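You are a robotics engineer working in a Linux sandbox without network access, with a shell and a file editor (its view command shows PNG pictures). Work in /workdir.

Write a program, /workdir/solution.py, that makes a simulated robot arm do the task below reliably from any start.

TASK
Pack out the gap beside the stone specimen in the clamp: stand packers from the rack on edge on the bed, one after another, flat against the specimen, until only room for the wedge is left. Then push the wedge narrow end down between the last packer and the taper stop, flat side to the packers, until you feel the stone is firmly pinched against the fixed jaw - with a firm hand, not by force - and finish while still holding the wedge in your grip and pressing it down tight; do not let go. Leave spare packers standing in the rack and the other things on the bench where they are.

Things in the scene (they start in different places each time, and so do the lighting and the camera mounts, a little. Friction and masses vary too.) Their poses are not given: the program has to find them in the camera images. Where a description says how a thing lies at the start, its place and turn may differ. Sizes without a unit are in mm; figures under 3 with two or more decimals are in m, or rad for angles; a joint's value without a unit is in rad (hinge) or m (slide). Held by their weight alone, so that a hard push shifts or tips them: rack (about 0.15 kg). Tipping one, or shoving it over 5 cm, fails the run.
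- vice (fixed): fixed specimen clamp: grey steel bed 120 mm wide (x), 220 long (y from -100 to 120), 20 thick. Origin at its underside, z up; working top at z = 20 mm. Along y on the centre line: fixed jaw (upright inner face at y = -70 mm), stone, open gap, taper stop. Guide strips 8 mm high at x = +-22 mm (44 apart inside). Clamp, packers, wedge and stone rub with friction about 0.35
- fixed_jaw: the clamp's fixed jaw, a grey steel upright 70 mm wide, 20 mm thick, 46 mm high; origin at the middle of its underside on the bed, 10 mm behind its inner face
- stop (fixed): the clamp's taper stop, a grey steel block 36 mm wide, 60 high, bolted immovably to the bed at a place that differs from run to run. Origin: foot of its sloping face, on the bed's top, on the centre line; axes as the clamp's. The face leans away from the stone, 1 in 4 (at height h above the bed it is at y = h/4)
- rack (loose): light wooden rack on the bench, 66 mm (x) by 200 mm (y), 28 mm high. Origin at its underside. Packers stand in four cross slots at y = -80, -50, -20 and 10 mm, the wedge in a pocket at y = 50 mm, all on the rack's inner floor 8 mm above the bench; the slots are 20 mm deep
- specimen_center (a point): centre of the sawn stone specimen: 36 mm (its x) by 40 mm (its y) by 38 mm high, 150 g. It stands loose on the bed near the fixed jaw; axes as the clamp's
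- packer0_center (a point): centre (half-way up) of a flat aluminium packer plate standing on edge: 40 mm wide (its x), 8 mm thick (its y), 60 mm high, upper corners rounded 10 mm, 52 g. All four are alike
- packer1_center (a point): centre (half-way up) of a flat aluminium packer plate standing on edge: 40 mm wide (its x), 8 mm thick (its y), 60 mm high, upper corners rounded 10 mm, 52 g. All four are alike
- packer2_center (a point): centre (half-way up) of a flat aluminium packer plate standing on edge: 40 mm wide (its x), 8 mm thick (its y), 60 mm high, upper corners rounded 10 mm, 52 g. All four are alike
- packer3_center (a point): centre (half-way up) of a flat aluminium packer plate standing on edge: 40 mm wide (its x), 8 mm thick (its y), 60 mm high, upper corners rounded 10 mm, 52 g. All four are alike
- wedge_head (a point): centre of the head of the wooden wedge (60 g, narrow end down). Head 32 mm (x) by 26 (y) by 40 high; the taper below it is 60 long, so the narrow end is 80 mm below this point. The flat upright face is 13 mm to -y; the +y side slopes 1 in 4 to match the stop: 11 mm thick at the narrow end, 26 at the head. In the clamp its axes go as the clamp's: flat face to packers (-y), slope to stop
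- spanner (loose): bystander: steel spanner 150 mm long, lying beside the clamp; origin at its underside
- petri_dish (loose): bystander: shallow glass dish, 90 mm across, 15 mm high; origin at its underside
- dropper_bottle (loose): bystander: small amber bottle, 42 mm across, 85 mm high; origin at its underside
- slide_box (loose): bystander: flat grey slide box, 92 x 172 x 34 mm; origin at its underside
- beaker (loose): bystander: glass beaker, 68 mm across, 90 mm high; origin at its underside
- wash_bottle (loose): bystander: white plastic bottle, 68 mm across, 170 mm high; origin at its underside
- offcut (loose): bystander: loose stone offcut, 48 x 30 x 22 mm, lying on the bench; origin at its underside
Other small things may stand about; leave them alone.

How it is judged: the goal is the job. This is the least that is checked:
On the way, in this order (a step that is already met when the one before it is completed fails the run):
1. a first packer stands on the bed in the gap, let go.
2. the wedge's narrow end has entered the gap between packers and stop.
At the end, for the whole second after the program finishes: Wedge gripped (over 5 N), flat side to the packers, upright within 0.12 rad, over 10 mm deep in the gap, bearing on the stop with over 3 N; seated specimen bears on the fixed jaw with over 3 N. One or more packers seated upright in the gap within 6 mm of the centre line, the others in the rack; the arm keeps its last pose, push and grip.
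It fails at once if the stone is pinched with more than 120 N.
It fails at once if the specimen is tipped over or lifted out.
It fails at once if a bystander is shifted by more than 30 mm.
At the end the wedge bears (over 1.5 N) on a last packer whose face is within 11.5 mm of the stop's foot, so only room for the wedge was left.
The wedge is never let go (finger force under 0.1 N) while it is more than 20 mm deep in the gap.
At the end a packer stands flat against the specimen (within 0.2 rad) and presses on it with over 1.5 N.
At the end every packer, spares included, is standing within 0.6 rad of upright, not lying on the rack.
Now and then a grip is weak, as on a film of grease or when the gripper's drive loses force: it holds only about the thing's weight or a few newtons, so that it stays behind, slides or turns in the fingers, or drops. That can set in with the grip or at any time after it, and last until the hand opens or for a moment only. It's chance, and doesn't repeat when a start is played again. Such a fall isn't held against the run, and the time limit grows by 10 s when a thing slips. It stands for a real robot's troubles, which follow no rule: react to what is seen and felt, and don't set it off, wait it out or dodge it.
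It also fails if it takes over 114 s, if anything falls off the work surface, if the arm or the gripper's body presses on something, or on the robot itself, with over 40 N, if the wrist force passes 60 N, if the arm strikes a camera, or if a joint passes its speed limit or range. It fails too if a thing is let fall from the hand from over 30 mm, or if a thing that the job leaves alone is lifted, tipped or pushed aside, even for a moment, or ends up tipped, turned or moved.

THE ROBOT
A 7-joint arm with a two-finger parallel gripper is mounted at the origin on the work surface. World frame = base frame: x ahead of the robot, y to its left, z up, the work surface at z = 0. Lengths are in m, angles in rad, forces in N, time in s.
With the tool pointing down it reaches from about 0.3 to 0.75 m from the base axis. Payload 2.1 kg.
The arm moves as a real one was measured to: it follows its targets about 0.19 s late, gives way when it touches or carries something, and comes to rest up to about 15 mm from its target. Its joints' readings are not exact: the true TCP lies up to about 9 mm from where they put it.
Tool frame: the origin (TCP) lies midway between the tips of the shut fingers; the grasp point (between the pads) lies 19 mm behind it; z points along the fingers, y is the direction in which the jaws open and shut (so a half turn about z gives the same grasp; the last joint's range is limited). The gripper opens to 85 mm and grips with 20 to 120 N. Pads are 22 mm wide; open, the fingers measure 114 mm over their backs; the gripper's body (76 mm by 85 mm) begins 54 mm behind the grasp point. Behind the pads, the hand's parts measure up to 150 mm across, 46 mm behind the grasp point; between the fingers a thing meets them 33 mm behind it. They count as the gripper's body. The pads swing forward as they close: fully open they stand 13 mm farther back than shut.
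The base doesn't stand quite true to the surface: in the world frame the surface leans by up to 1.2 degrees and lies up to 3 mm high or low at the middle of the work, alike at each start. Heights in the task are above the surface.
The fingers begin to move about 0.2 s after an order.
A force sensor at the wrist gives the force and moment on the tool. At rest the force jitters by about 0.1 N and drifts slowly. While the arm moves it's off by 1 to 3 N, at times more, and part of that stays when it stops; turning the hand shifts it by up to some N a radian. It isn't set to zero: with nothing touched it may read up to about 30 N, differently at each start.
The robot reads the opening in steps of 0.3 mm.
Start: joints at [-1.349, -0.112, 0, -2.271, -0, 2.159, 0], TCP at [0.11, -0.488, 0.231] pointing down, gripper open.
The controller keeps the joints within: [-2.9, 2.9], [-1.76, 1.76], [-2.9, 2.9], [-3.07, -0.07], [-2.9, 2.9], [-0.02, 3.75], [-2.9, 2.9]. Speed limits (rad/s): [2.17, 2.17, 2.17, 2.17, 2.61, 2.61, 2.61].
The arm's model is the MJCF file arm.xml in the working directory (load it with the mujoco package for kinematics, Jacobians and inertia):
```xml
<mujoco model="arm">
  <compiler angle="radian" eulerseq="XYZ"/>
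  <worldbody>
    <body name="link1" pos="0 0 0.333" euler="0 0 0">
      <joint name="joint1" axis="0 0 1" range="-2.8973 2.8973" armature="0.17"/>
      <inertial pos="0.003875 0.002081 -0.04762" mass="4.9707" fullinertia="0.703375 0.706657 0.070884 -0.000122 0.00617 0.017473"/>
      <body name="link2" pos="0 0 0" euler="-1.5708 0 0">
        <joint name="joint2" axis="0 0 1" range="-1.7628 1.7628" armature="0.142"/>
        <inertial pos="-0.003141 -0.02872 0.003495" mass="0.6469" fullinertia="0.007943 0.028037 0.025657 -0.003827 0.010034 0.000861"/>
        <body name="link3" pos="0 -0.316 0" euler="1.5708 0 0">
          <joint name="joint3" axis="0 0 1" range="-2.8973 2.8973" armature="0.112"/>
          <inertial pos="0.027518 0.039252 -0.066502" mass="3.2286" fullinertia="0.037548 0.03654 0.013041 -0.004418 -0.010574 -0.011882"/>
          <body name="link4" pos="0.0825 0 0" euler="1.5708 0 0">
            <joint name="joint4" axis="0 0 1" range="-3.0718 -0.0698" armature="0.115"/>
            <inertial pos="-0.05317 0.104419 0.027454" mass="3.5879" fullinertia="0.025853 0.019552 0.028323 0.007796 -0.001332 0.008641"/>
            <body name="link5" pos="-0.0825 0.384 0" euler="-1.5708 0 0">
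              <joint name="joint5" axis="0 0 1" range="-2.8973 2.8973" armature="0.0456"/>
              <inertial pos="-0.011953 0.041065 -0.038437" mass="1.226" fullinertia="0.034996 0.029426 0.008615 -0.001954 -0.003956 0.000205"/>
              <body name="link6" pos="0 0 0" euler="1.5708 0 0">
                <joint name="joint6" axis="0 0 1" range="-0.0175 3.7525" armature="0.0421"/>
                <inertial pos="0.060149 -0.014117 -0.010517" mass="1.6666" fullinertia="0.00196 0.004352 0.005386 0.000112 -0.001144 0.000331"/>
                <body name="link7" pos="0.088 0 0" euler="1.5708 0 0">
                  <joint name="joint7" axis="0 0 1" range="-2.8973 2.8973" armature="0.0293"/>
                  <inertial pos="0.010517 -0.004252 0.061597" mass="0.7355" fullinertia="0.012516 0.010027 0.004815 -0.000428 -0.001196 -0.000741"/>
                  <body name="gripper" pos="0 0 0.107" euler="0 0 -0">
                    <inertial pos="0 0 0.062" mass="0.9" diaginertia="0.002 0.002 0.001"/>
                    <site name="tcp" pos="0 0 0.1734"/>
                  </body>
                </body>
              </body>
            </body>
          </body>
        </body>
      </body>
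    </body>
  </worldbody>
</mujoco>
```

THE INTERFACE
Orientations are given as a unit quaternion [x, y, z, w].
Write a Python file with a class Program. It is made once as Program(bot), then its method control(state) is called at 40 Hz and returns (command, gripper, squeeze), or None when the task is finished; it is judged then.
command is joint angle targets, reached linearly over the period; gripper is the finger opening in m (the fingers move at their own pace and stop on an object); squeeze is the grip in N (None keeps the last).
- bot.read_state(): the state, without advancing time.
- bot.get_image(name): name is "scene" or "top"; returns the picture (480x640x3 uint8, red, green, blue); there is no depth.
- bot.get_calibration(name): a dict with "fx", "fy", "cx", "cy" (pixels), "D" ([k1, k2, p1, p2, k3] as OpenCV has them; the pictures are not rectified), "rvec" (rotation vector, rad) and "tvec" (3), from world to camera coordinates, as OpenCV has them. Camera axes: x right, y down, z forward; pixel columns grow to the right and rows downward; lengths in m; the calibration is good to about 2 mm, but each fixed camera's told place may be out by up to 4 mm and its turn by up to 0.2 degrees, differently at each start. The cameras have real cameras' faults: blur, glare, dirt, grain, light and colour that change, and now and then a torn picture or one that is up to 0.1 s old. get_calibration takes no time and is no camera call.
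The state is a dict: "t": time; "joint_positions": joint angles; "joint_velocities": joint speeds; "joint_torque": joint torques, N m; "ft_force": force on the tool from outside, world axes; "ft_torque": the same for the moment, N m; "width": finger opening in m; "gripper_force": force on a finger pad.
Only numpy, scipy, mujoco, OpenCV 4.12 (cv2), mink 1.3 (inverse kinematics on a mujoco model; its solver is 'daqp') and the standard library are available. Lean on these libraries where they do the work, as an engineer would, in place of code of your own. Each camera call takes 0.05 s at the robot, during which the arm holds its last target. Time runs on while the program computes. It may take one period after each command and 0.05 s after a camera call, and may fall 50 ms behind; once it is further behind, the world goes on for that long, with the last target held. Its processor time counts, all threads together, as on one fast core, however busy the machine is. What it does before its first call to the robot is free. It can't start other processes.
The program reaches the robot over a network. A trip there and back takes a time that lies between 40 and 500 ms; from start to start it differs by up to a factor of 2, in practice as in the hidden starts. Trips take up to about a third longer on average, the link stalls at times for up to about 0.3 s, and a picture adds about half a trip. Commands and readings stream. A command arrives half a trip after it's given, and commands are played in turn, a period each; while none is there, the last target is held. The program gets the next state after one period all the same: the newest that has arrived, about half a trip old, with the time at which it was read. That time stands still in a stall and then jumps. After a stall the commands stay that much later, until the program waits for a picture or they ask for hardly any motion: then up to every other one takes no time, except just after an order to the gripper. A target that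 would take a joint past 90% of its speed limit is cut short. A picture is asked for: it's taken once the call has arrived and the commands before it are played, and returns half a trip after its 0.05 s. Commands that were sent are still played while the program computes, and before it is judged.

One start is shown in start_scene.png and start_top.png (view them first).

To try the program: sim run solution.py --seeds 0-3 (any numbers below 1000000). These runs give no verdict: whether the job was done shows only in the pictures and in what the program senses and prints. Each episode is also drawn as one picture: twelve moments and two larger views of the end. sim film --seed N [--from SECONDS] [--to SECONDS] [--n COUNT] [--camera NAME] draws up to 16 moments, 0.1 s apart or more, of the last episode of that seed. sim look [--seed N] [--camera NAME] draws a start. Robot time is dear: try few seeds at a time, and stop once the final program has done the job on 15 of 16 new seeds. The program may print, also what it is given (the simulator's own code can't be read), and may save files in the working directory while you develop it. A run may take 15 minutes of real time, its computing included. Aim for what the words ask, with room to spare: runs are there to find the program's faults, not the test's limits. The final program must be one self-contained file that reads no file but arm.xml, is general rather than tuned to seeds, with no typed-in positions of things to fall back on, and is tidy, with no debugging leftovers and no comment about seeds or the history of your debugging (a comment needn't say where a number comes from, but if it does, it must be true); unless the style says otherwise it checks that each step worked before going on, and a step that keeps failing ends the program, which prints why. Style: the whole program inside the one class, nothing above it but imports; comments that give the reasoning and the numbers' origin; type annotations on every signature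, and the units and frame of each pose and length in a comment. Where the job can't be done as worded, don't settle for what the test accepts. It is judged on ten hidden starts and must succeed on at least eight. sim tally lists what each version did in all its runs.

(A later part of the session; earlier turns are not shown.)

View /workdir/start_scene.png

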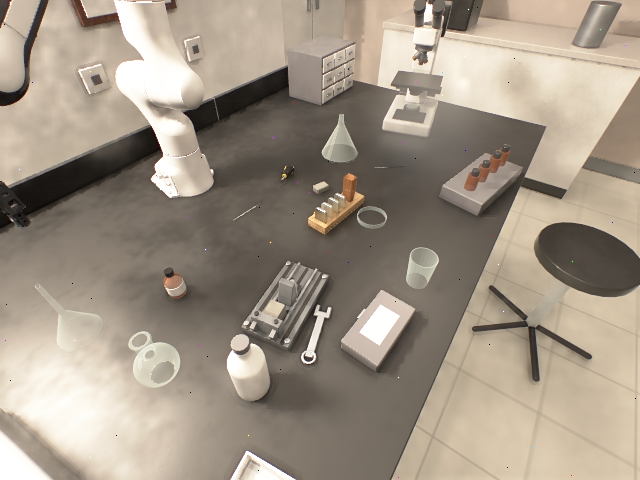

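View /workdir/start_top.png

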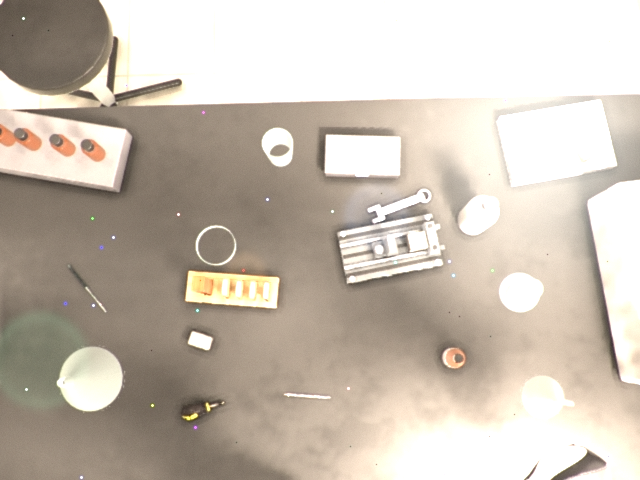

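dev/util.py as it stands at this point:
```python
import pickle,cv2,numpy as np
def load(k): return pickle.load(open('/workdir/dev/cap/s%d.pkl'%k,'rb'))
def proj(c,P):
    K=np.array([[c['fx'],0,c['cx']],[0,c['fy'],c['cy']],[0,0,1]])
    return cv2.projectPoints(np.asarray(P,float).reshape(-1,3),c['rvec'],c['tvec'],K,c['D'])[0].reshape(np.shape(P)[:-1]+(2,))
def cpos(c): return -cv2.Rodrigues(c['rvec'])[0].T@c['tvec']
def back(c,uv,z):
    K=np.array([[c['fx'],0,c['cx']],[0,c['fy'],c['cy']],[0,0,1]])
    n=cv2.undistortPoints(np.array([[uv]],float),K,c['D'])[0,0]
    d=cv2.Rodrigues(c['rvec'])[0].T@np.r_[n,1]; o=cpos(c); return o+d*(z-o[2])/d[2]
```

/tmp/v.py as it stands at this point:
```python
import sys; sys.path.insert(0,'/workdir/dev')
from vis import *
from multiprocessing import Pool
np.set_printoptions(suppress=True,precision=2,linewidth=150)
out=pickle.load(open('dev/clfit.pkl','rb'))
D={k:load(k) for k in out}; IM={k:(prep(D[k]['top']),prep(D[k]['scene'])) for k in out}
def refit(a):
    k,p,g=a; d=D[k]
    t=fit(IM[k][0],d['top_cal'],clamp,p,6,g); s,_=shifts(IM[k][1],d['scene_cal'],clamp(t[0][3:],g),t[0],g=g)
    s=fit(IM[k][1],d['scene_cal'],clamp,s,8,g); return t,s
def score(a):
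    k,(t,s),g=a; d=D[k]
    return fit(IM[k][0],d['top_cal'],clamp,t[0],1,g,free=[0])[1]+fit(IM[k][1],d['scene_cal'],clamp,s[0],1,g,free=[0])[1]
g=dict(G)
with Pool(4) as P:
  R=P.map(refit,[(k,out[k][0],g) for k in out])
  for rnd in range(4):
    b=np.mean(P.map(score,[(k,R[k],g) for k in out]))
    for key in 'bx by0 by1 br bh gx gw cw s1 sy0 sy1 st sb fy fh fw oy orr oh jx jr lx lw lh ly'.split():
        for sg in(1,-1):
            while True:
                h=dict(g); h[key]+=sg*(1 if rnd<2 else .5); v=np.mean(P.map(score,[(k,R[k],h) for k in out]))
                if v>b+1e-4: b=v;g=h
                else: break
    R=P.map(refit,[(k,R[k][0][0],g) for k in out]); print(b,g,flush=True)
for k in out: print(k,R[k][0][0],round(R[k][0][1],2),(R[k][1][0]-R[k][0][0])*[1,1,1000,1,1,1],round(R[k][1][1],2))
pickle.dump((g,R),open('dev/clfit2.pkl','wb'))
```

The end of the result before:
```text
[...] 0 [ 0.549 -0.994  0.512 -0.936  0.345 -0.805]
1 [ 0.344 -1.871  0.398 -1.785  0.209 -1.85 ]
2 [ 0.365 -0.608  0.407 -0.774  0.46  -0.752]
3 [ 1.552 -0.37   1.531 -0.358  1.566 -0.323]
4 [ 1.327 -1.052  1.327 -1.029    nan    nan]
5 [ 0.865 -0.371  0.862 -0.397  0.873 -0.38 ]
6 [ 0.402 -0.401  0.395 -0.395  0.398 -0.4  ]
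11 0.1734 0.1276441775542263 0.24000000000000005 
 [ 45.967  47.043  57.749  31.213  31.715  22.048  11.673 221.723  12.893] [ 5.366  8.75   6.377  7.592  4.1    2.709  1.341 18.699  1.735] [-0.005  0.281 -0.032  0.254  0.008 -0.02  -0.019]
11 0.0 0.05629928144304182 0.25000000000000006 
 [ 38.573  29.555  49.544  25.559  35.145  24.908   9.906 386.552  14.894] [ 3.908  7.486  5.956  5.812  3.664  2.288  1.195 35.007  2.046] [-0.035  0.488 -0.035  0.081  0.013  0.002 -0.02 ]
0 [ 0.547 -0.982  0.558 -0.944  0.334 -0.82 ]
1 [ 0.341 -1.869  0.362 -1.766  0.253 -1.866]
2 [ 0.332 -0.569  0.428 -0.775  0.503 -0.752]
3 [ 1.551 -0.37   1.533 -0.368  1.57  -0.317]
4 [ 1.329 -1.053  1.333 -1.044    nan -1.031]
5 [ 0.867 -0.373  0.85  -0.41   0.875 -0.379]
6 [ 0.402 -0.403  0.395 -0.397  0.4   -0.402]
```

```bash
cd /workdir; cat > solution.py <<'E'
import os
from collections import deque
from typing import Any, Callable, Generator, Optional, Sequence

import cv2
import mink
import mujoco
import numpy as np
from scipy.spatial.transform import Rotation


class Program:
    """Packs out the clamp and drives the wedge home.

    The cameras find the clamp and the rack to about 10 mm as the arm sees them. Touching
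    the clamp takes that to under 1 mm, and the first packer gauges the gap.

    Units: lengths in mm, angles in rad, forces in N, times in s; metres appear only where
    the robot, its model and the cameras are addressed. A "frame" is a 4x4 pose (mm) in the
    world; the clamp's and the rack's frames are those of the task's text. The job is a
    generator that yields once per control period.
    """

    Steps = Generator[None, None, Any]
    Face = tuple[np.ndarray, float]  # corners (n x 3, mm, the thing's frame), rough brightness
    Model = Callable[[np.ndarray], list[list[Face]]]  # shape numbers (mm) -> convex parts
    View = tuple[np.ndarray, dict]  # picture and its calibration

    DT = 0.025

    # The arm's servo, fitted to logged torques: a spring and damper in each joint (N m/rad,
    # N m s/rad) plus a Cartesian pair at the flange (N/m, N m/rad; N s/m, N m s/rad).
    JOINT_K = np.array([40.0, 30, 50, 25, 35, 25, 10])
    JOINT_D = np.array([4.0, 6, 5, 5, 3, 2, 1])
    FLANGE_K = np.array([400.0, 400, 400, 15, 15, 15])
    FLANGE_D = np.array([37.0, 37, 37, 2, 2, 2])
    # Servo torque (N m) that just keeps each joint moving forward / backward, from the same logs.
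    SLIDE_UP = np.array([0.58, -0.15, 0.45, 1.47, 1.31, 0.86, 0.42])
    SLIDE_DOWN = np.array([-0.93, -2.33, -0.72, -0.45, -1.06, -0.38, -0.38])

    # The bench in the world: z = BENCH_Z + BENCH_SLOPE . (x - 500, y), mm.
    BENCH_Z = 0.0
    BENCH_SLOPE = np.array([0.0, 0.0])

    # From the task's text, mm. Clamp frame:
    BED, STONE_TOP, STOP_TOP = 20.0, 58.0, 80.0
    STONE_FACE = -30.0  # y of the stone's free face once it lies against the jaw
    TAPER = 0.25
    # Rack frame:
    FLOOR, SLOTS, POCKET = 8.0, (-80.0, -50.0, -20.0, 10.0), 50.0
    # Things and fingers:
    THICK, TALL, NARROW_END, WEDGE_TALL, HALF_PAD = 8.0, 60.0, 11.0, 100.0, 11.0

    # Things are held by their side edges with the TCP this far above their lower end (mm).
    PACKER_HOLD = 32.0
    WEDGE_HOLD = 70.0
    SQUEEZE = 90.0
    PRESS = 20.0

    # ------------------------------------------------------------------ interface

    def __init__(self, bot: Any) -> None:
        cv2.setNumThreads(1)
        self.bot = bot
        here = os.path.join(os.path.dirname(os.path.abspath(__file__)), "arm.xml")
        self.model = mujoco.MjModel.from_xml_path(here if os.path.exists(here) else "arm.xml")
        self.planned = mink.Configuration(self.model)
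        self.sensed = mink.Configuration(self.model)
        self.reach = mink.FrameTask("tcp", "site", position_cost=1.0, orientation_cost=0.3)
        self.elbow = mink.PostureTask(self.model, cost=np.array([0, 0, 0.02, 0, 0, 0, 0]))
        self.elbow.set_target(np.zeros(7))  # joint 3 stays at 0: one posture for each place
        self.state: dict = {}
        self.tcp = np.eye(4)  # sensed tool frame, world, mm
        self.goal = np.eye(4)  # wanted tool frame, world, mm
        self.hand = np.eye(3)  # the tool's axes in the clamp's or the rack's frame
        self.push = np.zeros(3)  # force the tool is to exert, world, N
        self.opening, self.squeeze = 85.0, 20.0  # mm, N
        self.joint_speed = np.zeros(7)
        self.sliding = np.zeros(7)  # share of each joint's friction that is fed forward, -1..1
        self.trim = np.zeros(7)  # learnt joint offset, rad
        self.forces: deque = deque(maxlen=8)  # latest wrist readings, world, N
        self.track: deque = deque(maxlen=8)  # the TCP at those readings, world, mm
        self.zero = np.zeros(3)
        self.job = self.run()

    def control(self, state: dict) -> Optional[tuple[np.ndarray, float, float]]:
        self.sensed.update(state["joint_positions"])
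        self.tcp = self.sensed.get_transform_frame_to_world("tcp", "site").as_matrix()
        self.tcp[:3, 3] *= 1000
        if not self.state:
            self.planned.update(state["joint_positions"])
            self.goal = self.tcp.copy()
        if state["t"] != self.state.get("t"):  # a stalled link repeats its last reading
            self.forces.append(np.array(state["ft_force"]))
            self.track.append(self.tcp[:3, 3].copy())
        self.state = state
        try:
            next(self.job)
        except StopIteration:
            return None
        except RuntimeError as reason:
            self.say(f"giving up: {reason}")
            return None
        return self.servo(), self.opening / 1000, self.squeeze

    def say(self, text: str) -> None:
        print(f"{self.state['t']:6.1f} s  {text}")

    # ------------------------------------------------------------------ arm

    def servo(self) -> np.ndarray:
        """Joint targets (rad) that put the tool at self.goal while it exerts self.push."""
        before = self.planned.q.copy()
        self.reach.set_target(mink.SE3.from_rotation_and_translation(
            mink.SO3.from_matrix(self.goal[:3, :3]), self.goal[:3, 3] / 1000))
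        for _ in range(2):
            step = mink.solve_ik(self.planned, [self.reach, self.elbow], 1.0, "daqp", 1e-6)
            self.planned.integrate_inplace(step, 1.0)
        q, data = self.planned.q.copy(), self.planned.data
        speed = (q - before) / self.DT
        acceleration = np.clip((speed - self.joint_speed) / self.DT, -6, 6)
        self.joint_speed = speed

        flange, tip, inertial = np.zeros((6, 7)), np.zeros((3, 7)), np.zeros(7)
        mujoco.mj_jacBody(self.model, data, flange[:3], flange[3:], self.model.body("gripper").id)
        mujoco.mj_jacSite(self.model, data, tip, None, self.model.site("tcp").id)
        mujoco.mj_makeM(self.model, data)
        mujoco.mj_mulM(self.model, data, inertial, acceleration)
        stiffness = np.diag(self.JOINT_K) + flange.T @ (self.FLANGE_K[:, None] * flange)
        damping = np.diag(self.JOINT_D) + flange.T @ (self.FLANGE_D[:, None] * flange)

        # Friction is cancelled in the direction each joint has still to go. Staying just
        # under the true friction keeps this stable however late the readings are.
        togo = np.clip(q - self.sensed.q, -0.004, 0.004) + 0.3 * speed
        self.sliding += 0.5 * (np.clip(togo / 0.0006, -1, 1) - self.sliding)
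        friction = (self.SLIDE_UP + self.SLIDE_DOWN
                    + 0.95 * self.sliding * (self.SLIDE_UP - self.SLIDE_DOWN)) / 2
        torque = friction + damping @ speed + inertial + tip.T @ self.push
        return q + self.trim + np.linalg.solve(stiffness, torque)

    def at(self, frame: np.ndarray, below: float = 0.0) -> np.ndarray:
        """Where the point `below` mm beyond the TCP is sensed to be, in `frame`, mm."""
        return np.linalg.solve(frame, self.tcp @ [0, 0, below, 1])[:3]

    def aim(self, frame: np.ndarray) -> np.ndarray:
        """Where the TCP is wanted, in `frame`, mm."""
        return np.linalg.solve(frame, self.goal[:, 3])[:3]

    def felt(self, frame: np.ndarray) -> np.ndarray:
        """Force on the tool since the last zeroing, `frame` axes, N."""
        return frame[:3, :3].T @ (np.mean(list(self.forces)[-3:], axis=0) - self.zero)

    def still(self) -> bool:
        """Whether the TCP moved under 0.3 mm during the latest readings (about 0.2 s)."""
        return bool(np.linalg.norm(np.ptp(self.track, axis=0)) < 0.3)

    def wait(self, seconds: float, until: Callable[[], bool] = lambda: False) -> Steps:
        """Holds for at most `seconds`; returns whether `until` came true."""
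        for _ in range(round(seconds / self.DT)):
            if until():
                return True
            yield
        return until()

    def move(self, frame: np.ndarray, *points: Sequence[float], pace: float = 1.0) -> Steps:
        """Takes the TCP through `points` (mm in `frame`) on minimum-jerk legs with rounded corners."""
        start, facing = self.goal[:3, 3].copy(), Rotation.from_matrix(self.goal[:3, :3])
        turn = (Rotation.from_matrix(frame[:3, :3] @ self.hand) * facing.inv()).as_rotvec()
        legs = np.diff([start] + [(frame @ [*point, 1])[:3] for point in points], axis=0)
        lengths = np.linalg.norm(legs, axis=1)
        spans = np.maximum(0.075 * np.sqrt(lengths), 0.2) / pace  # peaks at about 1 m/s^2
        overlaps = 0.4 * np.minimum(spans[1:], spans[:-1])
        starts = np.r_[0, np.cumsum(spans[:-1] - overlaps)]
        for t in np.arange(self.DT, starts[-1] + spans[-1] + self.DT, self.DT):
            u = np.clip((t - starts) / spans, 0, 1)
            done = u ** 3 * (10 - 15 * u + 6 * u * u)
            self.goal[:3, 3] = start + done @ legs
            self.goal[:3, :3] = (Rotation.from_rotvec(turn * done[np.argmax(lengths)]) * facing).as_matrix()
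            yield

    def settle(self, within: float = 0.7) -> Steps:
        """In free air: waits until the TCP rests `within` mm of its goal, then zeroes the force."""
        for _ in range(round(2.0 / self.DT)):
            error = np.linalg.norm(self.goal[:3, 3] - self.tcp[:3, 3])
            if self.still():
                if error < within:
                    break
                if error < 5:  # what the friction model missed
                    self.trim = np.clip(self.trim + 2 * self.DT * (self.planned.q - self.sensed.q), -0.015, 0.015)
            yield
        self.zero = np.mean(list(self.forces)[-5:], axis=0)

    def touch(self, frame: np.ndarray, way: Sequence[float], limit: float, speed: float = 20.0,
              firm: float = 2.5, keep: float = 0.0, below: float = 0.0) -> Steps:
        """Goes along the unit vector `way` (`frame` axes) at `speed` mm/s until something resists
        with `firm` N, and goes on pushing with `keep` N. Returns where the point `below` mm
        beyond the TCP stopped (mm in `frame`), or None if `limit` mm were free."""
        way = np.array(way, float)
        along, gone, pace = frame[:3, :3] @ way, 0.0, 0.0
        while True:
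            halted = abs((self.track[-1] - self.track[-4]) @ along) < 0.3 * speed * 3 * self.DT
            resistance = -self.felt(frame) @ way
            if resistance > firm and (halted or resistance > 2 * firm):
                break
            if gone > limit + 15:  # the soft arm needs about 15 mm of lead to build up the force
                return None
            pace = min(speed, pace + 150 * self.DT)
            gone += pace * self.DT
            self.goal[:3, 3] += pace * self.DT * along
            yield
        found = self.at(frame, below)
        lead = (self.goal[:3, 3] - self.tcp[:3, 3]) @ along
        for share in np.diff(np.sin(np.linspace(0, np.pi / 2, 9)) ** 2):
            self.goal[:3, 3] -= share * lead * along
            self.push += share * keep * along
            yield
        return found

    def fingers(self, opening: float) -> Steps:
        """Sets the free opening (mm) and waits for it."""
        self.opening = opening
        if not (yield from self.wait(2.5, lambda: abs(self.state["width"] * 1000 - opening) < 3)):
            raise RuntimeError("the fingers do not reach their opening")

    def grip(self, width: float, squeeze: float) -> Steps:
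        """Closes on something `width` mm wide; returns whether it is there and firmly held."""
        self.opening, self.squeeze = 0.0, squeeze
        yield from self.wait(1.8, lambda: self.state["width"] * 1000 < width - 4 or (
            self.state["width"] * 1000 < width + 1.5 and self.state["gripper_force"] > 0.6 * squeeze))
        return self.holding(width)

    def holding(self, width: float) -> bool:
        return abs(self.state["width"] * 1000 - width) < 2.5 and self.state["gripper_force"] > 0.4 * self.squeeze

    # ------------------------------------------------------------------ seeing

    @staticmethod
    def outline(x0: float, x1: float, y0: float, y1: float, z: float) -> np.ndarray:
        """A level rectangle (mm, the thing's frame), anticlockwise from above."""
        return np.array([[x0, y0, z], [x1, y0, z], [x1, y1, z], [x0, y1, z]], float)

    @staticmethod
    def spot(x: float, y: float, z: float, radius: float) -> np.ndarray:
        """A level disc (mm, the thing's frame), as an octagon."""
        angle = np.arange(8) * np.pi / 4
        return np.c_[x + radius * np.cos(angle), y + radius * np.sin(angle), np.full(8, z)]

    @staticmethod
    def solid(low: np.ndarray, high: np.ndarray, tone: float) -> list[Face]:
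        """Sides and top of the solid between two outlines (mm, the thing's frame)."""
        return [(np.array([low[i - 1], low[i], high[i], high[i - 1]]), 0.7 * tone) for i in range(4)] + [(high, tone)]

    def block(self, x0: float, x1: float, y0: float, y1: float, z0: float, z1: float, tone: float) -> list[Face]:
        """An upright box (mm, the thing's frame)."""
        return self.solid(self.outline(x0, x1, y0, y1, z0), self.outline(x0, x1, y0, y1, z1), tone)

    def clamp_model(self, shape: np.ndarray) -> list[list[Face]]:
        """The clamp, for shape = (y of the stop's foot, x and y of the stone), mm, clamp frame.
        Grooves, bolts, ribs and the stop's back, not in the task's text, were fitted to pictures."""
        stop, x, y = shape
        bed = self.block(-60, 60, -100, 120, 0, 20, 0.5)
        bed += [(self.outline(groove - 4, groove + 4, -100, 120, 20), 0.2) for groove in (-43, 0, 43)]
        bed += [(self.spot(bx, by, 25, 5.5), 1.0) for bx in (-51.5, 51.5) for by in (-87.5, 107.5)]
        bed += self.block(-28, -22, -70, 119, 20, 28, 0.7) + self.block(22, 28, -70, 119, 20, 28, 0.7)
        return [bed,
                self.block(-17, 17, stop + 20, stop + 56, 20, 35, 0.4) + [(self.spot(0, stop + 46, 51, 9), 0.8)],
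                self.solid(self.outline(-18, 18, stop + 2, stop + 30, 28),
                           self.outline(-18, 18, stop + 15, stop + 29, 80), 0.5),
                self.block(x - 18, x + 18, y - 20, y + 20, 28, 58, 0.9),
                self.block(-35, 35, -90, -70, 20, 66, 0.5) + [(self.spot(bx, -80, 66, 6), 0.3) for bx in (-24.5, 24.5)],
                self.block(-29, -19, -105, -90, 20, 48, 0.5) + self.block(19, 29, -105, -90, 20, 48, 0.5)]

    def rack_model(self, shape: np.ndarray) -> list[list[Face]]:
        """The filled rack, for shape = (y of the wedge's head,), mm, rack frame. Its tones say
        how orange a face is, which marks the rack better than brightness does."""
        flat = shape[0] - 13
        head = self.outline(-16, 16, flat, flat + 26, 68)
        parts = [self.block(-33, 33, -100, 100, 0, 28, 1.0),
                 self.solid(self.outline(-16, 16, flat, flat + 16, 28), head, 1.4)[:4]
                 + self.block(-16, 16, flat, flat + 26, 68, 108, 1.2)]
        for y in self.SLOTS:
            parts.append(self.block(-20, 20, y - 4, y + 4, 28, 61, 0.4)[:4] + self.solid(
                self.outline(-20, 20, y - 4, y + 4, 61), self.outline(-13, 13, y - 4, y + 4, 68), 0.2))
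        return parts

    def bench_frame(self, place: Sequence[float]) -> np.ndarray:
        """The frame of a thing that stands on the bench at place = (x mm, y mm, turn), world."""
        slope = self.BENCH_SLOPE
        frame = np.eye(4)
        frame[:3, :3] = cv2.Rodrigues(np.array([slope[1], -slope[0], 0.0]))[0] @ cv2.Rodrigues(
            np.array([0.0, 0.0, place[2]]))[0]
        frame[:3, 3] = place[0], place[1], self.BENCH_Z + slope @ [place[0] - 500, place[1]]
        return frame

    @staticmethod
    def project(camera: dict, frame: np.ndarray, points: np.ndarray) -> np.ndarray:
        """Pixels of `points` (n x 3, mm in `frame`)."""
        matrix = np.array([[camera["fx"], 0, camera["cx"]], [0, camera["fy"], camera["cy"]], [0, 0, 1]])
        world = (points @ frame[:3, :3].T + frame[:3, 3]) / 1000
        return cv2.projectPoints(world, camera["rvec"], camera["tvec"], matrix, camera["D"])[0][:, 0]

    @staticmethod
    def eye(camera: dict, frame: np.ndarray) -> np.ndarray:
        """The camera's place, mm in `frame`."""
        return np.linalg.solve(frame, [*(-1000 * cv2.Rodrigues(camera["rvec"])[0].T @ camera["tvec"]), 1])[:3]

    @staticmethod
    def far_first(parts: list[list[Face]], eye: np.ndarray) -> list[int]:
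        """Painting order as seen from `eye` (mm, the thing's frame): the base, then far to near."""
        return [0] + sorted(range(1, len(parts)), key=lambda i: -np.linalg.norm(parts[i][-1][0].mean(0)[:2] - eye[:2]))

    @staticmethod
    def paint(faces: list[Face], pixels: np.ndarray, size: Sequence[int]) -> np.ndarray:
        """Picture (rows, columns = `size`) of face numbers, 0 for the bench, at 4 x 4 samples a pixel."""
        labels = np.zeros((4 * size[0], 4 * size[1]), np.uint8)
        corners = np.round((pixels * 4 + 1.5) * 16).astype(np.int32)
        ends = np.cumsum([len(face) for face, _ in faces])
        for number, polygon in enumerate(np.split(corners, ends[:-1]), 1):
            if cv2.contourArea(polygon, True) < 0:  # turned towards the camera
                cv2.fillConvexPoly(labels, polygon, number, 8, 4)
        return labels

    @staticmethod
    def detail(picture: np.ndarray, blur: float) -> np.ndarray:
        """Band-pass: drops grain finer than `blur` pixels, and broad glare and shadow."""
        return cv2.GaussianBlur(picture, (0, 0), blur) - cv2.GaussianBlur(picture, (0, 0), 4)

    def photograph(self, name: str, count: int) -> View:
        """Mean of `count` pictures, against grain, with stuck pixels removed."""
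        picture = np.mean([self.bot.get_image(name) for _ in range(count)], axis=0, dtype=np.float32)
        median = cv2.medianBlur(picture, 3)
        stuck = np.abs(picture - median).max(axis=2) > 60
        picture[stuck] = median[stuck]
        return picture, self.bot.get_calibration(name)

    def search(self, view: View, parts: list[list[Face]], orange: bool) -> list[np.ndarray]:
        """Likeliest places (x mm, y mm, turn; world) of a thing, by template matching at every
        turn on a 4 mm map of the bench ahead of the arm."""
        picture, camera = view
        cell, level, half = 4.0, 25.0, 36  # mm; map height, mm; template half-size, cells
        xs, ys = np.arange(160, 900, cell), np.arange(-560, 560, cell)
        middle = self.bench_frame([xs.mean(), ys.mean(), 0])
        coarse = np.stack(np.meshgrid(xs[2::5] - xs.mean(), ys[2::5] - ys.mean(), [level]), -1)[:, :, 0]
        pixels = self.project(camera, middle, coarse.reshape(-1, 3)).reshape(*coarse.shape[:2], 2)
        pixels = cv2.resize(pixels.astype(np.float32), (len(xs), len(ys)))
        plan = cv2.remap(cv2.GaussianBlur(picture, (0, 0), 0.6), pixels, None, cv2.INTER_LINEAR,
                         borderMode=cv2.BORDER_REPLICATE)
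        plan = self.detail((plan[..., 0] - plan[..., 2]) / (plan.sum(2) + 60) if orange else plan.mean(2), 0.5)
        energy = cv2.GaussianBlur(plan * plan, (0, 0), 8)
        plan /= np.sqrt(energy + energy.mean())  # evens out the contrast
        found = []
        for turn in np.arange(-np.pi, np.pi, np.pi / 30):
            frame = self.bench_frame([xs.mean(), ys.mean(), turn])
            eye = self.eye(camera, frame)
            faces = [face for i in self.far_first(parts, eye) for face in parts[i]]
            points = np.vstack([face for face, _ in faces])
            flat = (points[:, :2] - np.outer(points[:, 2] - level, eye[:2] / eye[2])) @ frame[:2, :2].T
            labels = self.paint(faces, flat * [1, -1] / cell + half, (2 * half + 1,) * 2)[::-1]
            tones = np.array([0.0 if orange else 0.3] + [tone for _, tone in faces], np.float32)
            template = self.detail(cv2.resize(tones[labels], None, fx=0.25, fy=0.25, interpolation=cv2.INTER_AREA), 0.7)
            match = cv2.matchTemplate(plan, template / np.linalg.norm(template), cv2.TM_CCORR)
            _, score, _, (column, row) = cv2.minMaxLoc(match)
            found.append((score, np.array([xs[column + half], ys[row + half], turn])))
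        places: list[np.ndarray] = []
        for _, place in sorted(found, key=lambda item: -item[0]):
            if all(np.hypot(*(place - other)[:2]) > 20 or np.cos(place[2] - other[2]) < 0.9 for other in places):
                places.append(place)
        return places[:2]

    def fit(self, view: View, model: Model, guess: np.ndarray, rounds: int, roam: int = 0,
            free: Optional[Sequence[int]] = None) -> tuple[np.ndarray, float]:
        """Fits guess = (x mm, y mm, turn in the world, then the model's shape) by painting the
        model and comparing. Every face's colour is solved for, so the lighting does not matter.
        Whole-pixel shifts up to `roam` are tried first; `free` lists the numbers that may change.
        Returns the numbers and the share of the picture's detail that they explain."""
        picture, camera = view
        numbers = np.array(guess, float)
        free = list(range(len(numbers)) if free is None else free)
        nudges = np.diag([0.7, 0.7, 0.008] + [0.7] * (len(numbers) - 3))[free]  # a third of a pixel
        order = self.far_first(model(numbers[3:]), self.eye(camera, self.bench_frame(numbers)))

        def drawing(values: np.ndarray) -> tuple[list[Program.Face], np.ndarray]:
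            parts = model(values[3:])
            shown = [face for i in order for face in parts[i]]
            return shown, self.project(camera, self.bench_frame(values), np.vstack([face for face, _ in shown]))

        faces, pixels = drawing(numbers)
        corner = pixels.min(0).astype(int) - 7 - roam
        end = pixels.max(0).astype(int) + 8 + roam
        if (corner < 0).any() or (end > picture.shape[1::-1]).any():
            return numbers, 0.0
        seen = self.detail(picture[corner[1]:end[1], corner[0]:end[0]], 0.5)
        rows, columns = size = seen.shape[:2]
        kinds = len(faces) + 1
        owner = np.arange(4 * rows)[:, None] // 4 * columns + np.arange(4 * columns) // 4

        def coverage(values: np.ndarray) -> tuple[np.ndarray, np.ndarray, np.ndarray]:
            shown, where = drawing(values)
            counts = np.bincount((owner * kinds + self.paint(shown, where - corner, size)).ravel(),
                                 minlength=rows * columns * kinds).reshape(*size, kinds).astype(np.float32)
            region = cv2.dilate((counts[..., 0] < 16).astype(np.uint8), np.ones((5, 5), np.uint8)) > 0
            shares = self.detail(counts / 16, 0.8)[region]
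            return region, shares, np.linalg.solve(shares.T @ shares + 0.02 * np.eye(kinds), shares.T).astype(np.float32)

        def painted(values: np.ndarray, palette: np.ndarray) -> np.ndarray:
            shown, where = drawing(values)
            fine = palette.take(self.paint(shown, where - corner, size), axis=0)
            return self.detail(cv2.resize(fine, (columns, rows), interpolation=cv2.INTER_AREA), 0.8)

        def explained(actual: np.ndarray) -> float:
            return float(1 - np.sum((actual - basis @ (solver @ actual)) ** 2) / (np.sum(actual ** 2) + 1e-6))

        mask, basis, solver = coverage(numbers)
        if roam:
            v, u = np.nonzero(mask)
            shifts = [(du, dv) for du in range(-roam, roam + 1) for dv in range(-roam, roam + 1)]
            shift = max(shifts, key=lambda s: explained(seen[v + s[1], u + s[0]]))
            axes = self.project(camera, self.bench_frame([*numbers[:2], 0]), np.array([[0, 0, 25.0], [1, 0, 25], [0, 1, 25]]))
            numbers[:2] += np.linalg.solve((axes[1:] - axes[0]).T, shift)
            mask, basis, solver = coverage(numbers)
        for _ in range(rounds):  # Gauss-Newton, with highlights and dirt weighed down
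            colours = solver @ seen[mask]
            miss = seen[mask] - basis @ colours
            misfit = np.linalg.norm(miss, axis=1, keepdims=True)
            weight = 1 / np.sqrt(1 + (misfit / (2 * np.median(misfit) + 1e-3)) ** 2)
            slopes = np.stack([((painted(numbers + nudge, colours) - painted(numbers - nudge, colours))[mask]
                                * weight / 2).ravel() for nudge in nudges], axis=1)
            step = np.linalg.lstsq(slopes, (miss * weight).ravel(), rcond=1e-4)[0]
            numbers += np.clip(1.3 * step, -4, 4) @ nudges
            mask, basis, solver = coverage(numbers)
            if np.abs(step).max() < 0.1:
                break
        return numbers, explained(seen[mask])

    def locate(self, views: list[View], model: Model, shapes: list[list[float]], orange: bool) -> list[tuple[np.ndarray, float]]:
        """A thing's numbers (see fit) and their quality in each view. The search is made in the
        first view, and in the second only if glare has spoilt the first."""
        fits: list[tuple[np.ndarray, float]] = []
        for lead, other in (views, views[::-1]):
            places = self.search(lead, model(np.array(shapes[len(shapes) // 2])), orange)
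            shape = shapes[len(shapes) // 2]
            best = max((self.fit(lead, model, np.r_[place, shape], 3, 2, range(3)) for place in places), key=lambda f: f[1])
            best = max((self.fit(lead, model, np.r_[best[0][:3], shape], 0) for shape in shapes), key=lambda f: f[1])
            best = self.fit(lead, model, best[0], 6)
            pair = [best, self.fit(other, model, best[0], 5, 5)][::1 if lead is views[0] else -1]
            if sum(quality for _, quality in pair) > sum(quality for _, quality in fits):
                fits = pair
            if min(quality for _, quality in fits) > 0.55:
                break
        return fits

    def look(self) -> None:
        """Sets the clamp's and the rack's frames, and the y of the stop's foot (mm, clamp frame)."""
        for _ in range(3):
            views = [self.photograph("top", 2), self.photograph("scene", 2)]
            clamp = self.locate(views, self.clamp_model, [[y, 0, -48] for y in range(-21, 13, 3)], False)
            rack = self.locate(views, self.rack_model, [[self.POCKET]], True)
            self.seen = clamp, rack
            quality = np.array([min(a[1], b[1]) for a, b in zip(clamp, rack)])
            if quality.max() > 0.55:
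                break
        else:
            raise RuntimeError("cannot make out the clamp and the rack")
        # Both things take the same mix of cameras, so that a camera's error is common to them
        # and goes when the clamp is touched. The top camera's pixels are the finer.
        weights = np.array([3.0, 1.0]) * (quality > 0.55)
        clamp, rack = (np.average([numbers for numbers, _ in fits], axis=0, weights=weights) for fits in (clamp, rack))
        self.clamp, self.rack = self.bench_frame(clamp), self.bench_frame(rack)
        self.stop, self.wedge_y = clamp[3], rack[3]
        self.say(f"clamp at {clamp[:3].round(2)}, rack at {rack[:3].round(2)}, gap {self.stop - self.STONE_FACE:.1f} mm")

    # ------------------------------------------------------------------ the job

E
cat > dev/vtest.py <<'E'
import sys,time,glob; sys.path[:0]=['/workdir','/workdir/dev']
from util import *; import solution
np.set_printoptions(suppress=True,precision=2,linewidth=170)
class Bot:
    def __init__(s,d): s.d=d; s.i=0
    def get_image(s,n): s.i+=1; return s.d[n][s.i%len(s.d[n])]
    def get_calibration(s,n): return s.d[n+'_cal']
solution.Program.run=getattr(solution.Program,'run',lambda s:None)
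for f in sorted(glob.glob(sys.argv[1] if len(sys.argv)>1 else 'dev/cap/s*.pkl')):
    p=solution.Program(Bot(pickle.load(open(f,'rb')))); p.state={'t':0}; p.say=lambda t:None; t=time.process_time(); p.look(); t=time.process_time()-t
    c,r=p.seen; k=np.array([1,1,1000,1,1,1])
    print(f[-7:-4],'%.1fs'%t,c[0][0],(c[1][0]-c[0][0])*k,np.array([c[0][1],c[1][1]]),'|',r[0][0],(r[1][0]-r[0][0])*k[:4],np.array([r[0][1],r[1][1]]))
E
export OMP_NUM_THREADS=1 OPENBLAS_NUM_THREADS=1; python dev/vtest.py
```

```text
/s0 1.6s [ 465.57 -144.43   -0.34    1.05    0.3   -47.37] [-6.97 -1.17  4.32  0.63  0.53 -1.59] [0.84 0.63] | [591.8  113.19  -0.28  53.08] [-5.86 -0.11  6.83  6.25] [0.82 0.69]
/s1 1.3s [454.45 -92.19   0.31  -8.83  -0.53 -47.11] [ 5.69 -9.5   0.83 -0.59  1.19 -4.03] [0.84 0.76] | [637.86 162.77   0.17  55.96] [  5.76 -12.52   1.94   4.37] [0.86 0.86]
s10 1.5s [ 598.79 -173.42   -0.25  -14.39   -0.14  -47.42] [ 4.73  1.02  0.78  0.05  2.25 -0.05] [0.79 0.69] | [552.46 269.91   0.15  52.98] [1.53 1.74 9.   9.44] [0.82 0.8 ]
s11 1.7s [ 585.34 -263.86   -0.33    3.91   -0.98  -45.7 ] [ 5.03 -3.93 -1.71 -3.65 -0.02 -2.01] [0.75 0.73] | [436.84  99.93  -0.13  49.45] [ 1.92 -1.92 -1.36  8.92] [0.91 0.69]
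/s2 2.0s [ 505.62 -175.34   -0.29   -2.02   -1.71  -47.93] [-4.27 -1.15  4.82 -0.94  0.85 -2.11] [0.84 0.76] | [429.02 254.97   0.1   58.44] [-7.56  2.33 -1.85  2.99] [0.84 0.82]
/s3 2.0s [ 464.93 -179.23    0.05  -12.49   -0.85  -47.4 ] [ 0.85  0.35  5.29 -0.69  1.   -2.14] [0.86 0.67] | [619.01 184.66   0.17  54.69] [ 2.46 -0.76  7.64  4.32] [0.66 0.87]
/s4 1.7s [ 567.47 -100.06   -0.08   -1.72   -0.42  -47.11] [ 1.73  1.02  7.46  0.45  0.67 -1.68] [0.8  0.76] | [555.34 187.71   0.07  46.7 ] [-1.2   3.3   7.7  13.41] [0.91 0.81]
/s5 2.0s [ 541.55 -206.57   -0.15   -8.62   -1.85  -48.  ] [ 3.62 -3.97  9.01 -0.94  1.06 -2.65] [0.85 0.66] | [451.89 146.49   0.28  52.54] [-2.76  4.64 -0.24 -0.18] [0.83 0.75]
/s6 2.6s [ 474.41 -182.74   -0.08   -4.43   -0.91  -48.26] [ 2.93  1.52 -1.03 -0.5   2.09 -1.23] [0.83 0.75] | [506.27 271.66  -2.85  56.35] [1.45 0.86 5.38 3.05] [0.82 0.65]
/s7 1.9s [ 594.98 -151.24   -0.19    0.22    2.55  -47.28] [ 2.51 -0.34 -2.03 -0.5  -0.24 -2.3 ] [0.82 0.69] | [491.67 120.07  -0.03  50.07] [-0.66  2.75  4.49  9.69] [0.84 0.86]
/s8 2.1s [ 444.82 -209.81    0.2    -9.61   -0.59  -48.77] [ 7.6  -2.32  3.5  -1.22  0.88 -1.42] [0.84 0.73] | [498.31  77.78  -0.19  49.15] [ 7.18 -3.39  0.94  6.98] [0.9  0.72]
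/s9 4.6s [ 482.29 -262.58    0.19    2.61    1.12  -47.19] [-5.48 -1.29  9.33 -1.64  1.33 -3.59] [0.88 0.82] | [557.29 200.09   0.19  52.87] [-8.01  0.57 10.69  8.79] [0.8  0.79]
```

```bash
cd /workdir; cat > /tmp/v.py <<'E'
import sys,time,glob; sys.path[:0]=['/workdir','/workdir/dev']
from util import *; import solution
np.set_printoptions(suppress=True,precision=2,linewidth=170)
class Bot:
    def __init__(s,d): s.d=d; s.i=0
    def get_image(s,n): s.i+=1; return s.d[n][s.i%len(s.d[n])]
    def get_calibration(s,n): return s.d[n+'_cal']
solution.Program.run=lambda s:None
rows=[]
for k in range(12):
    p=solution.Program(Bot(load(k))); V=[p.photograph('top',2),p.photograph('scene',2)]
    pl=p.search(V[0],p.rack_model([57]),True); f=[p.fit(V[0],p.rack_model,np.r_[x,57],3,2,range(3)) for x in pl]
    b=p.fit(V[0],p.rack_model,f[0][0],8); s=p.fit(V[1],p.rack_model,b[0],8,5)
    print(k,pl,[round(x[1],2) for x in f],b[0],round(b[1],2),s[0],round(s[1],2),np.array([p.fit(V[0],p.rack_model,np.r_[b[0][:3],w],0)[1]*100 for w in range(48,66,2)]))
    row=[]
    for (im,c),pp in zip(V,(b[0],s[0])):
        fr=p.bench_frame(pp); o=p.project(c,fr,np.array([[0,35,55.]]))[0].astype(int)-26
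        I=im[o[1]:o[1]+52,o[0]:o[0]+52]; I=np.clip(cv2.resize(I,None,fx=6,fy=6,interpolation=cv2.INTER_CUBIC),0,255).astype(np.uint8)
        parts=p.rack_model(pp[3:]); F=[x for i in p.far_first(parts,p.eye(c,fr)) for x in parts[i]]
        L=cv2.resize(p.paint(F,p.project(c,fr,np.vstack([x[0] for x in F]))-o,(52,52)),None,fx=1.5,fy=1.5,interpolation=0)
        I[(L!=np.roll(L,1,0))|(L!=np.roll(L,1,1))]=(0,0,255); row.append(I)
    rows.append(np.hstack(row))
cv2.imwrite('/tmp/a.png',np.vstack([np.hstack(rows[i:i+3]) for i in range(0,12,3)])[...,::-1])
E
export OMP_NUM_THREADS=1 OPENBLAS_NUM_THREADS=1; python /tmp/v.py
```

View /tmp/a.png

```text
0 [array([596.  , 116.  ,  -0.31]), array([592.  , 108.  ,   2.83])] [0.83, 0.58] [591.77 113.25  -0.28  56.73] 0.83 [586.01 112.94  -0.27  59.51] 0.69 [82.15 82.16 82.3  82.62 82.83 82.67 82.07 81.5  81.34]
1 [array([648. , 168. ,   0.1]), array([652.  , 160.  ,  -2.93])] [0.84, 0.23] [637.88 162.61   0.17  56.87] 0.86 [643.6  150.23   0.17  60.36] 0.86 [82.83 83.81 84.7  85.6  86.29 86.18 85.3  84.37 83.66]
2 [array([428.  , 260.  ,   0.21]), array([432.  , 252.  ,  -3.04])] [0.56, 0.61] [429.09 254.96   0.1   58.43] 0.84 [421.42 257.38   0.1   61.38] 0.82 [80.24 80.41 80.74 81.59 82.96 83.82 83.25 81.98 81.16]
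3 [array([608.  , 176.  ,  -2.93]), array([608.  , 188.  ,   0.21])] [0.22, 0.42] [615.05 173.21  -2.95  57.03] 0.24 [620.5  183.57  -2.96  59.35] 0.58 [21.92 21.75 21.83 22.65 23.61 23.74 22.64 21.68 22.86]
4 [array([556. , 192. ,   0.1]), array([560.  , 124.  ,  -3.14])] [0.91, 0.48] [555.33 187.68   0.07  55.21] 0.91 [554.12 191.11   0.08  60.04] 0.81 [90.86 90.72 90.95 91.38 91.43 90.98 90.4  90.02 89.86]
5 [array([444.  , 148.  ,   0.31]), array([464.  , 152.  ,   0.21])] [0.76, 0.39] [452.08 146.59   0.28  52.87] 0.83 [449.16 151.2    0.28  52.28] 0.75 [82.62 82.75 82.89 82.82 82.65 82.52 82.33 82.08 82.06]
6 [array([516.  , 284.  ,   0.31]), array([528.  , 244.  ,  -2.83])] [0.3, 0.24] [505.98 274.29   0.29  54.98] 0.83 [507.85 273.18   0.29  61.06] 0.87 [79.13 79.74 81.53 83.16 82.61 80.59 79.22 78.96 78.65]
7 [array([492., 124.,   0.]), array([492.  , 112.  ,  -3.14])] [0.86, 0.64] [491.63 120.17  -0.03  57.39] 0.86 [491.27 122.86  -0.03  59.55] 0.86 [83.5  84.08 83.93 84.27 85.5  85.91 84.7  83.27 82.64]
8 [array([508.  ,  80.  ,  -0.21]), array([492.  ,  12.  ,   2.93])] [0.56, 0.45] [498.06  77.83  -0.19  55.26] 0.91 [505.4   74.03  -0.19  56.61] 0.72 [90.81 90.91 90.85 91.05 91.08 90.93 90.91 90.89 90.77]
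9 [array([568. , 236. ,   0.1]), array([552.  , 164.  ,  -2.93])] [0.34, 0.3] [564.43 232.41   0.16  65.23] 0.36 [541.32 240.55   0.19  51.61] 0.4 [35.26 35.12 35.08 35.05 35.04 35.12 35.4  35.83 36.26]
10 [array([564. , 276. ,   0.1]), array([568.  , 240.  ,  -3.04])] [0.32, 0.33] [561.08 277.59   0.12  58.26] 0.32 [553.89 271.9    0.15  62.05] 0.8 [30.24 30.01 30.07 30.63 31.49 31.92 31.66 31.06 30.87]
11 [array([436. , 104. ,  -0.1]), array([436.  ,  92.  ,   3.04])] [0.91, 0.76] [436.84  99.92  -0.13  56.31] 0.91 [438.54  97.03  -0.13  59.37] 0.69 [90.74 90.83 90.6  90.93 91.4  91.22 90.79 90.49 90.21]
```

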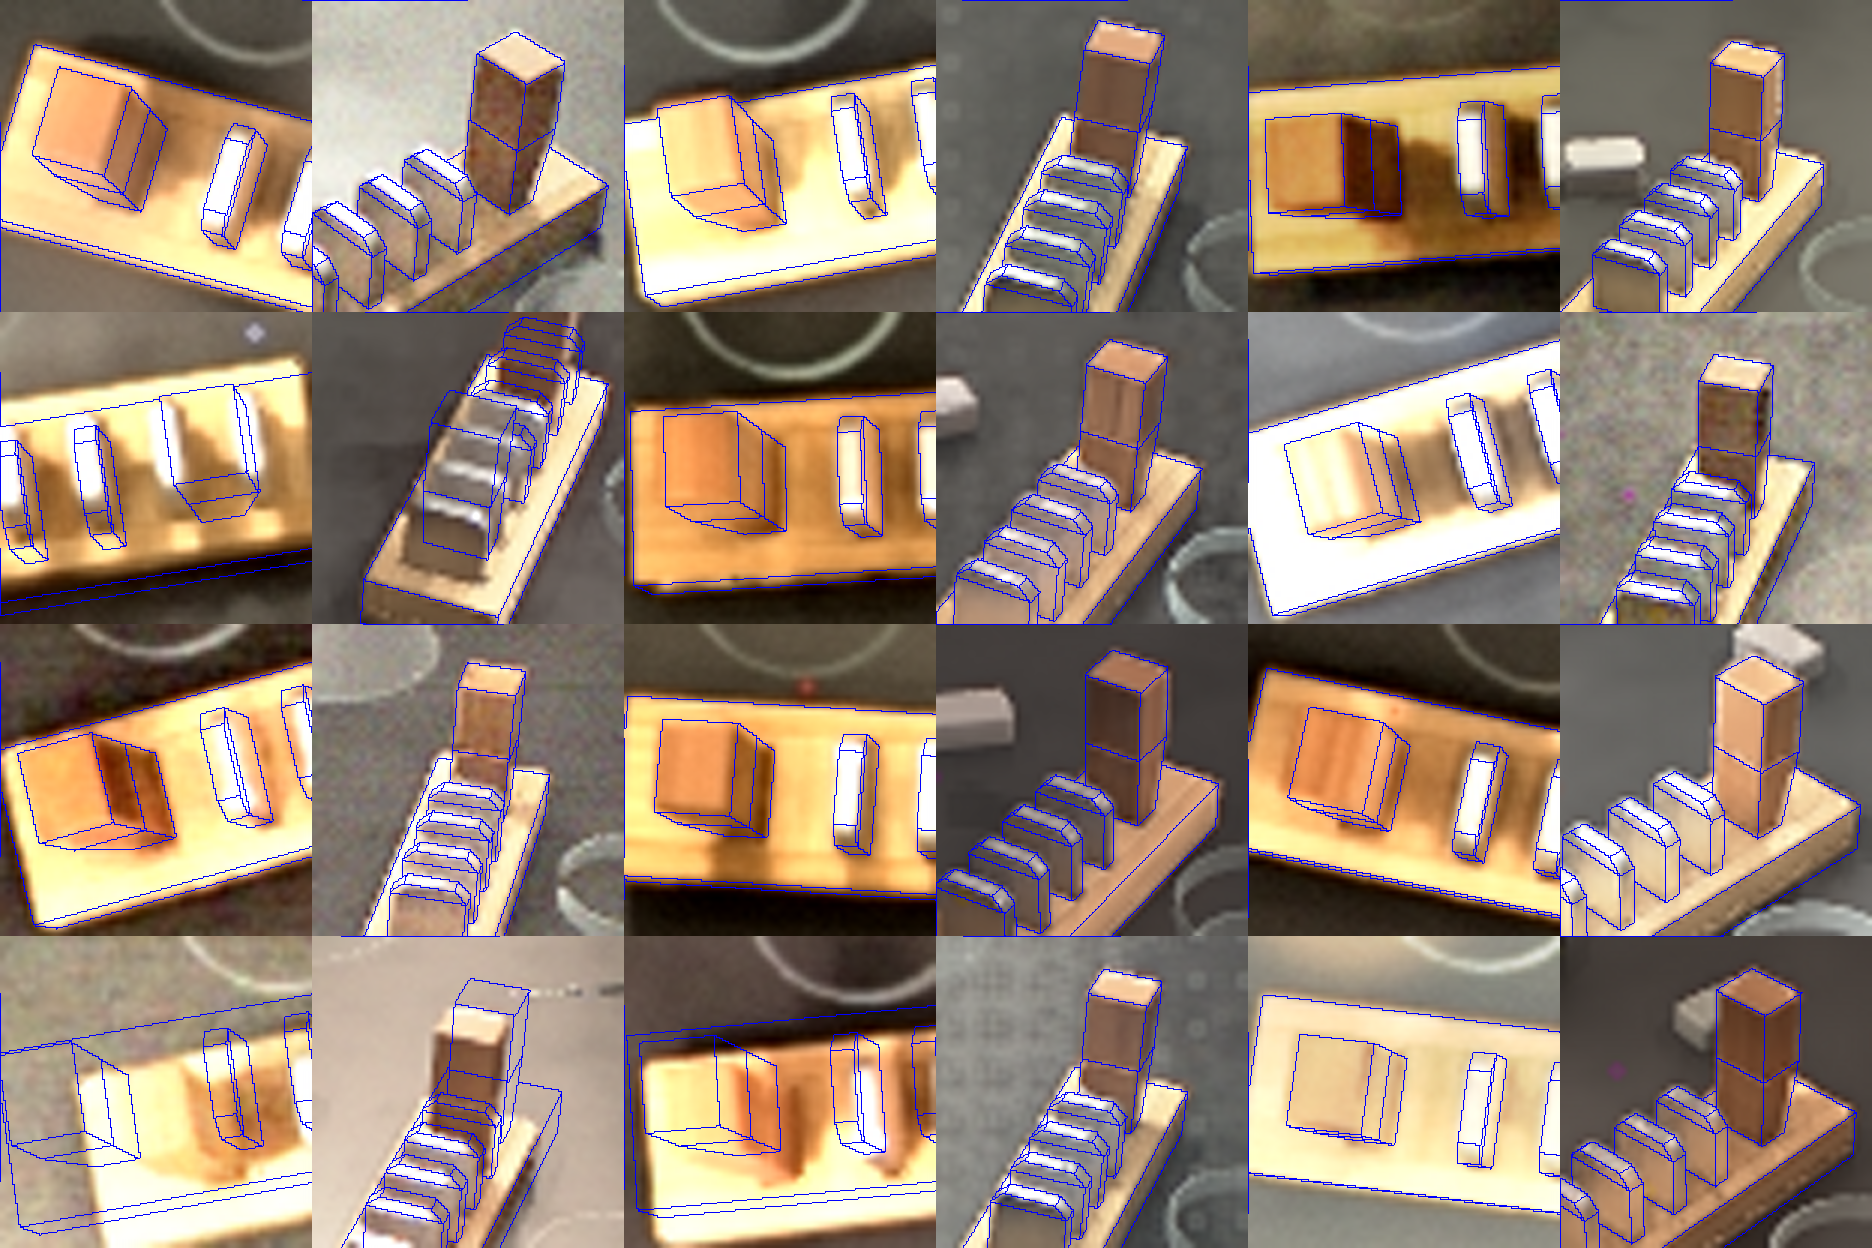

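```bash
cd /workdir; python - <<'E'
import re
s=open('solution.py').read()
a=s.index('    def rack_model'); b=s.index('    def bench_frame')
s=s[:a]+'''    def rack_model(self, shape: np.ndarray) -> list[list[Face]]:
        """The filled rack, for shape = (y of the wedge's flat side at its foot and at its top), mm, rack frame."""
        foot, top = shape

        def section(z: float, thickness: float) -> np.ndarray:
            flat = foot + (top - foot) * (z - self.FLOOR) / self.WEDGE_TALL
            return self.outline(-16, 16, flat, flat + thickness, z)

        parts = [self.block(-33, 33, -100, 100, 0, 28, 1.0),
                 self.solid(section(28, 16), section(68, 26), 0.9)[:4] + self.solid(section(68, 26), section(108, 26), 0.9)]
        for y in self.SLOTS:
            parts.append(self.block(-20, 20, y - 4, y + 4, 28, 61, 1.1)[:4] + self.solid(
                self.outline(-20, 20, y - 4, y + 4, 61), self.outline(-13, 13, y - 4, y + 4, 68), 1.1))
        return parts

'''+s[b:]
s=s.replace(', orange: bool','').replace('(plan[..., 0] - plan[..., 2]) / (plan.sum(2) + 60) if orange else plan.mean(2)','plan[..., 0]').replace('[0.0 if orange else 0.3]','[0.3]')
a=s.index('        places: list[np.ndarray] = []'); b=s.index('    def fit')
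s=s[:a]+'''        # Both things look much the same turned end for end, so the best of each way round goes on.
        best = max(found, key=lambda item: item[0])[1]
        flipped = max((item for item in found if np.cos(item[1][2] - best[2]) < -0.9), key=lambda item: item[0])[1]
        return [best, flipped]

'''+s[b:]
s=s.replace('''            places = self.search(lead, model(np.array(shapes[len(shapes) // 2])), orange)
            shape = shapes[len(shapes) // 2]
''','''            shape = np.array(shapes[len(shapes) // 2], float)
            places = self.search(lead, model(shape))
''').replace('np.r_[place, shape], 3, 2, range(3)','np.r_[place, shape], 5, 4, range(3)').replace('13, 3)], False)','13, 3)])').replace('[[self.POCKET]], True)','[[44.5, 44.5]])')
open('solution.py','w').write(s)
E
sed -i 's/k\[:4\]/k[:5]/' dev/vtest.py; export OMP_NUM_THREADS=1 OPENBLAS_NUM_THREADS=1; python dev/vtest.py
```

```text
/s0 1.6s [ 465.55 -144.5    -0.34    1.16    0.28  -47.31] [-6.97 -1.    3.01  0.38  0.54 -1.5 ] [0.84 0.63] | [591.78 113.17  -0.28  40.12  45.56] [-5.68 -0.3   6.16  2.08  2.32] [0.83 0.7 ]
/s1 1.5s [454.45 -92.25   0.31  -8.82  -0.53 -47.08] [ 5.74 -9.43  1.26 -0.6   1.2  -4.06] [0.84 0.76] | [637.85 162.69   0.17  41.06  45.01] [  5.74 -12.47   1.49   4.78   2.32] [0.86 0.86]
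s10 1.4s [ 598.78 -173.37   -0.25  -14.68   -0.15  -47.53] [ 4.75  0.9   0.61  0.37  2.34 -0.44] [0.8  0.69] | [552.4  270.09   0.15  36.14  45.6 ] [1.62 1.6  8.35 5.42 3.74] [0.83 0.8 ]
s11 1.9s [ 585.34 -263.91   -0.33    3.96   -1.61  -45.66] [ 5.02 -3.89 -1.69 -3.7   0.69 -2.04] [0.75 0.73] | [436.86  99.97  -0.13  42.24  44.78] [ 1.72 -3.04 -4.08  1.77  2.69] [0.92 0.7 ]
/s2 1.6s [ 505.63 -175.34   -0.29   -1.99   -1.69  -47.98] [-4.29 -1.13  4.94 -0.92  0.85 -2.06] [0.84 0.76] | [429.01 254.96   0.1   41.49  45.95] [-7.61  2.36 -2.1   5.85  2.62] [0.84 0.82]
/s3 1.4s [ 464.92 -179.23    0.05  -12.49   -0.58  -47.4 ] [ 0.85  0.32  4.27 -0.58  0.61 -2.12] [0.86 0.67] | [621.2  185.84   0.17  39.75  45.66] [ 0.1  -2.02  4.31  8.38  0.52] [0.75 0.87]
/s4 1.4s [ 567.48 -100.08   -0.08   -1.6    -0.47  -47.04] [ 1.68  0.97  7.66  0.49  0.72 -1.68] [0.8  0.77] | [555.33 187.68   0.07  40.28  46.16] [-1.17  3.44  6.36  2.95  1.56] [0.92 0.81]
/s5 1.6s [ 541.55 -206.6    -0.15   -8.59   -1.84  -47.99] [ 3.6  -4.02  8.94 -1.05  1.04 -2.57] [0.85 0.66] | [452.12 146.61   0.28  32.52  46.29] [-0.7  -3.05  4.4   8.02  1.24] [0.83 0.83]
/s6 1.5s [ 474.41 -182.73   -0.08   -4.5    -0.9   -48.33] [ 2.92  1.5  -0.87 -0.39  2.16 -0.76] [0.83 0.75] | [506.25 271.28   0.29  43.83  45.06] [2.08 1.82 1.61 3.52 3.24] [0.91 0.87]
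/s7 1.4s [ 595.   -151.19   -0.19    0.17    2.51  -47.33] [ 2.44 -0.54 -2.45 -0.25 -0.29 -1.97] [0.82 0.7 ] | [491.67 120.3   -0.03  43.02  45.77] [-0.39  2.56  2.69  2.67  1.  ] [0.86 0.86]
/s8 1.5s [ 444.81 -209.78    0.2    -9.65   -0.59  -48.79] [ 7.61 -2.35  3.42 -1.06  0.86 -1.41] [0.84 0.73] | [497.83  77.85  -0.19  37.33  47.22] [ 7.66 -4.   -2.68  2.93 -2.16] [0.92 0.72]
/s9 1.5s [ 482.36 -262.62    0.19    2.41    1.17  -46.81] [-5.5  -1.32  9.02 -1.35  1.27 -3.98] [0.87 0.81] | [557.1  200.38   0.2   33.35  46.15] [-7.83  0.29  8.67  9.14  2.69] [0.8  0.79]
```

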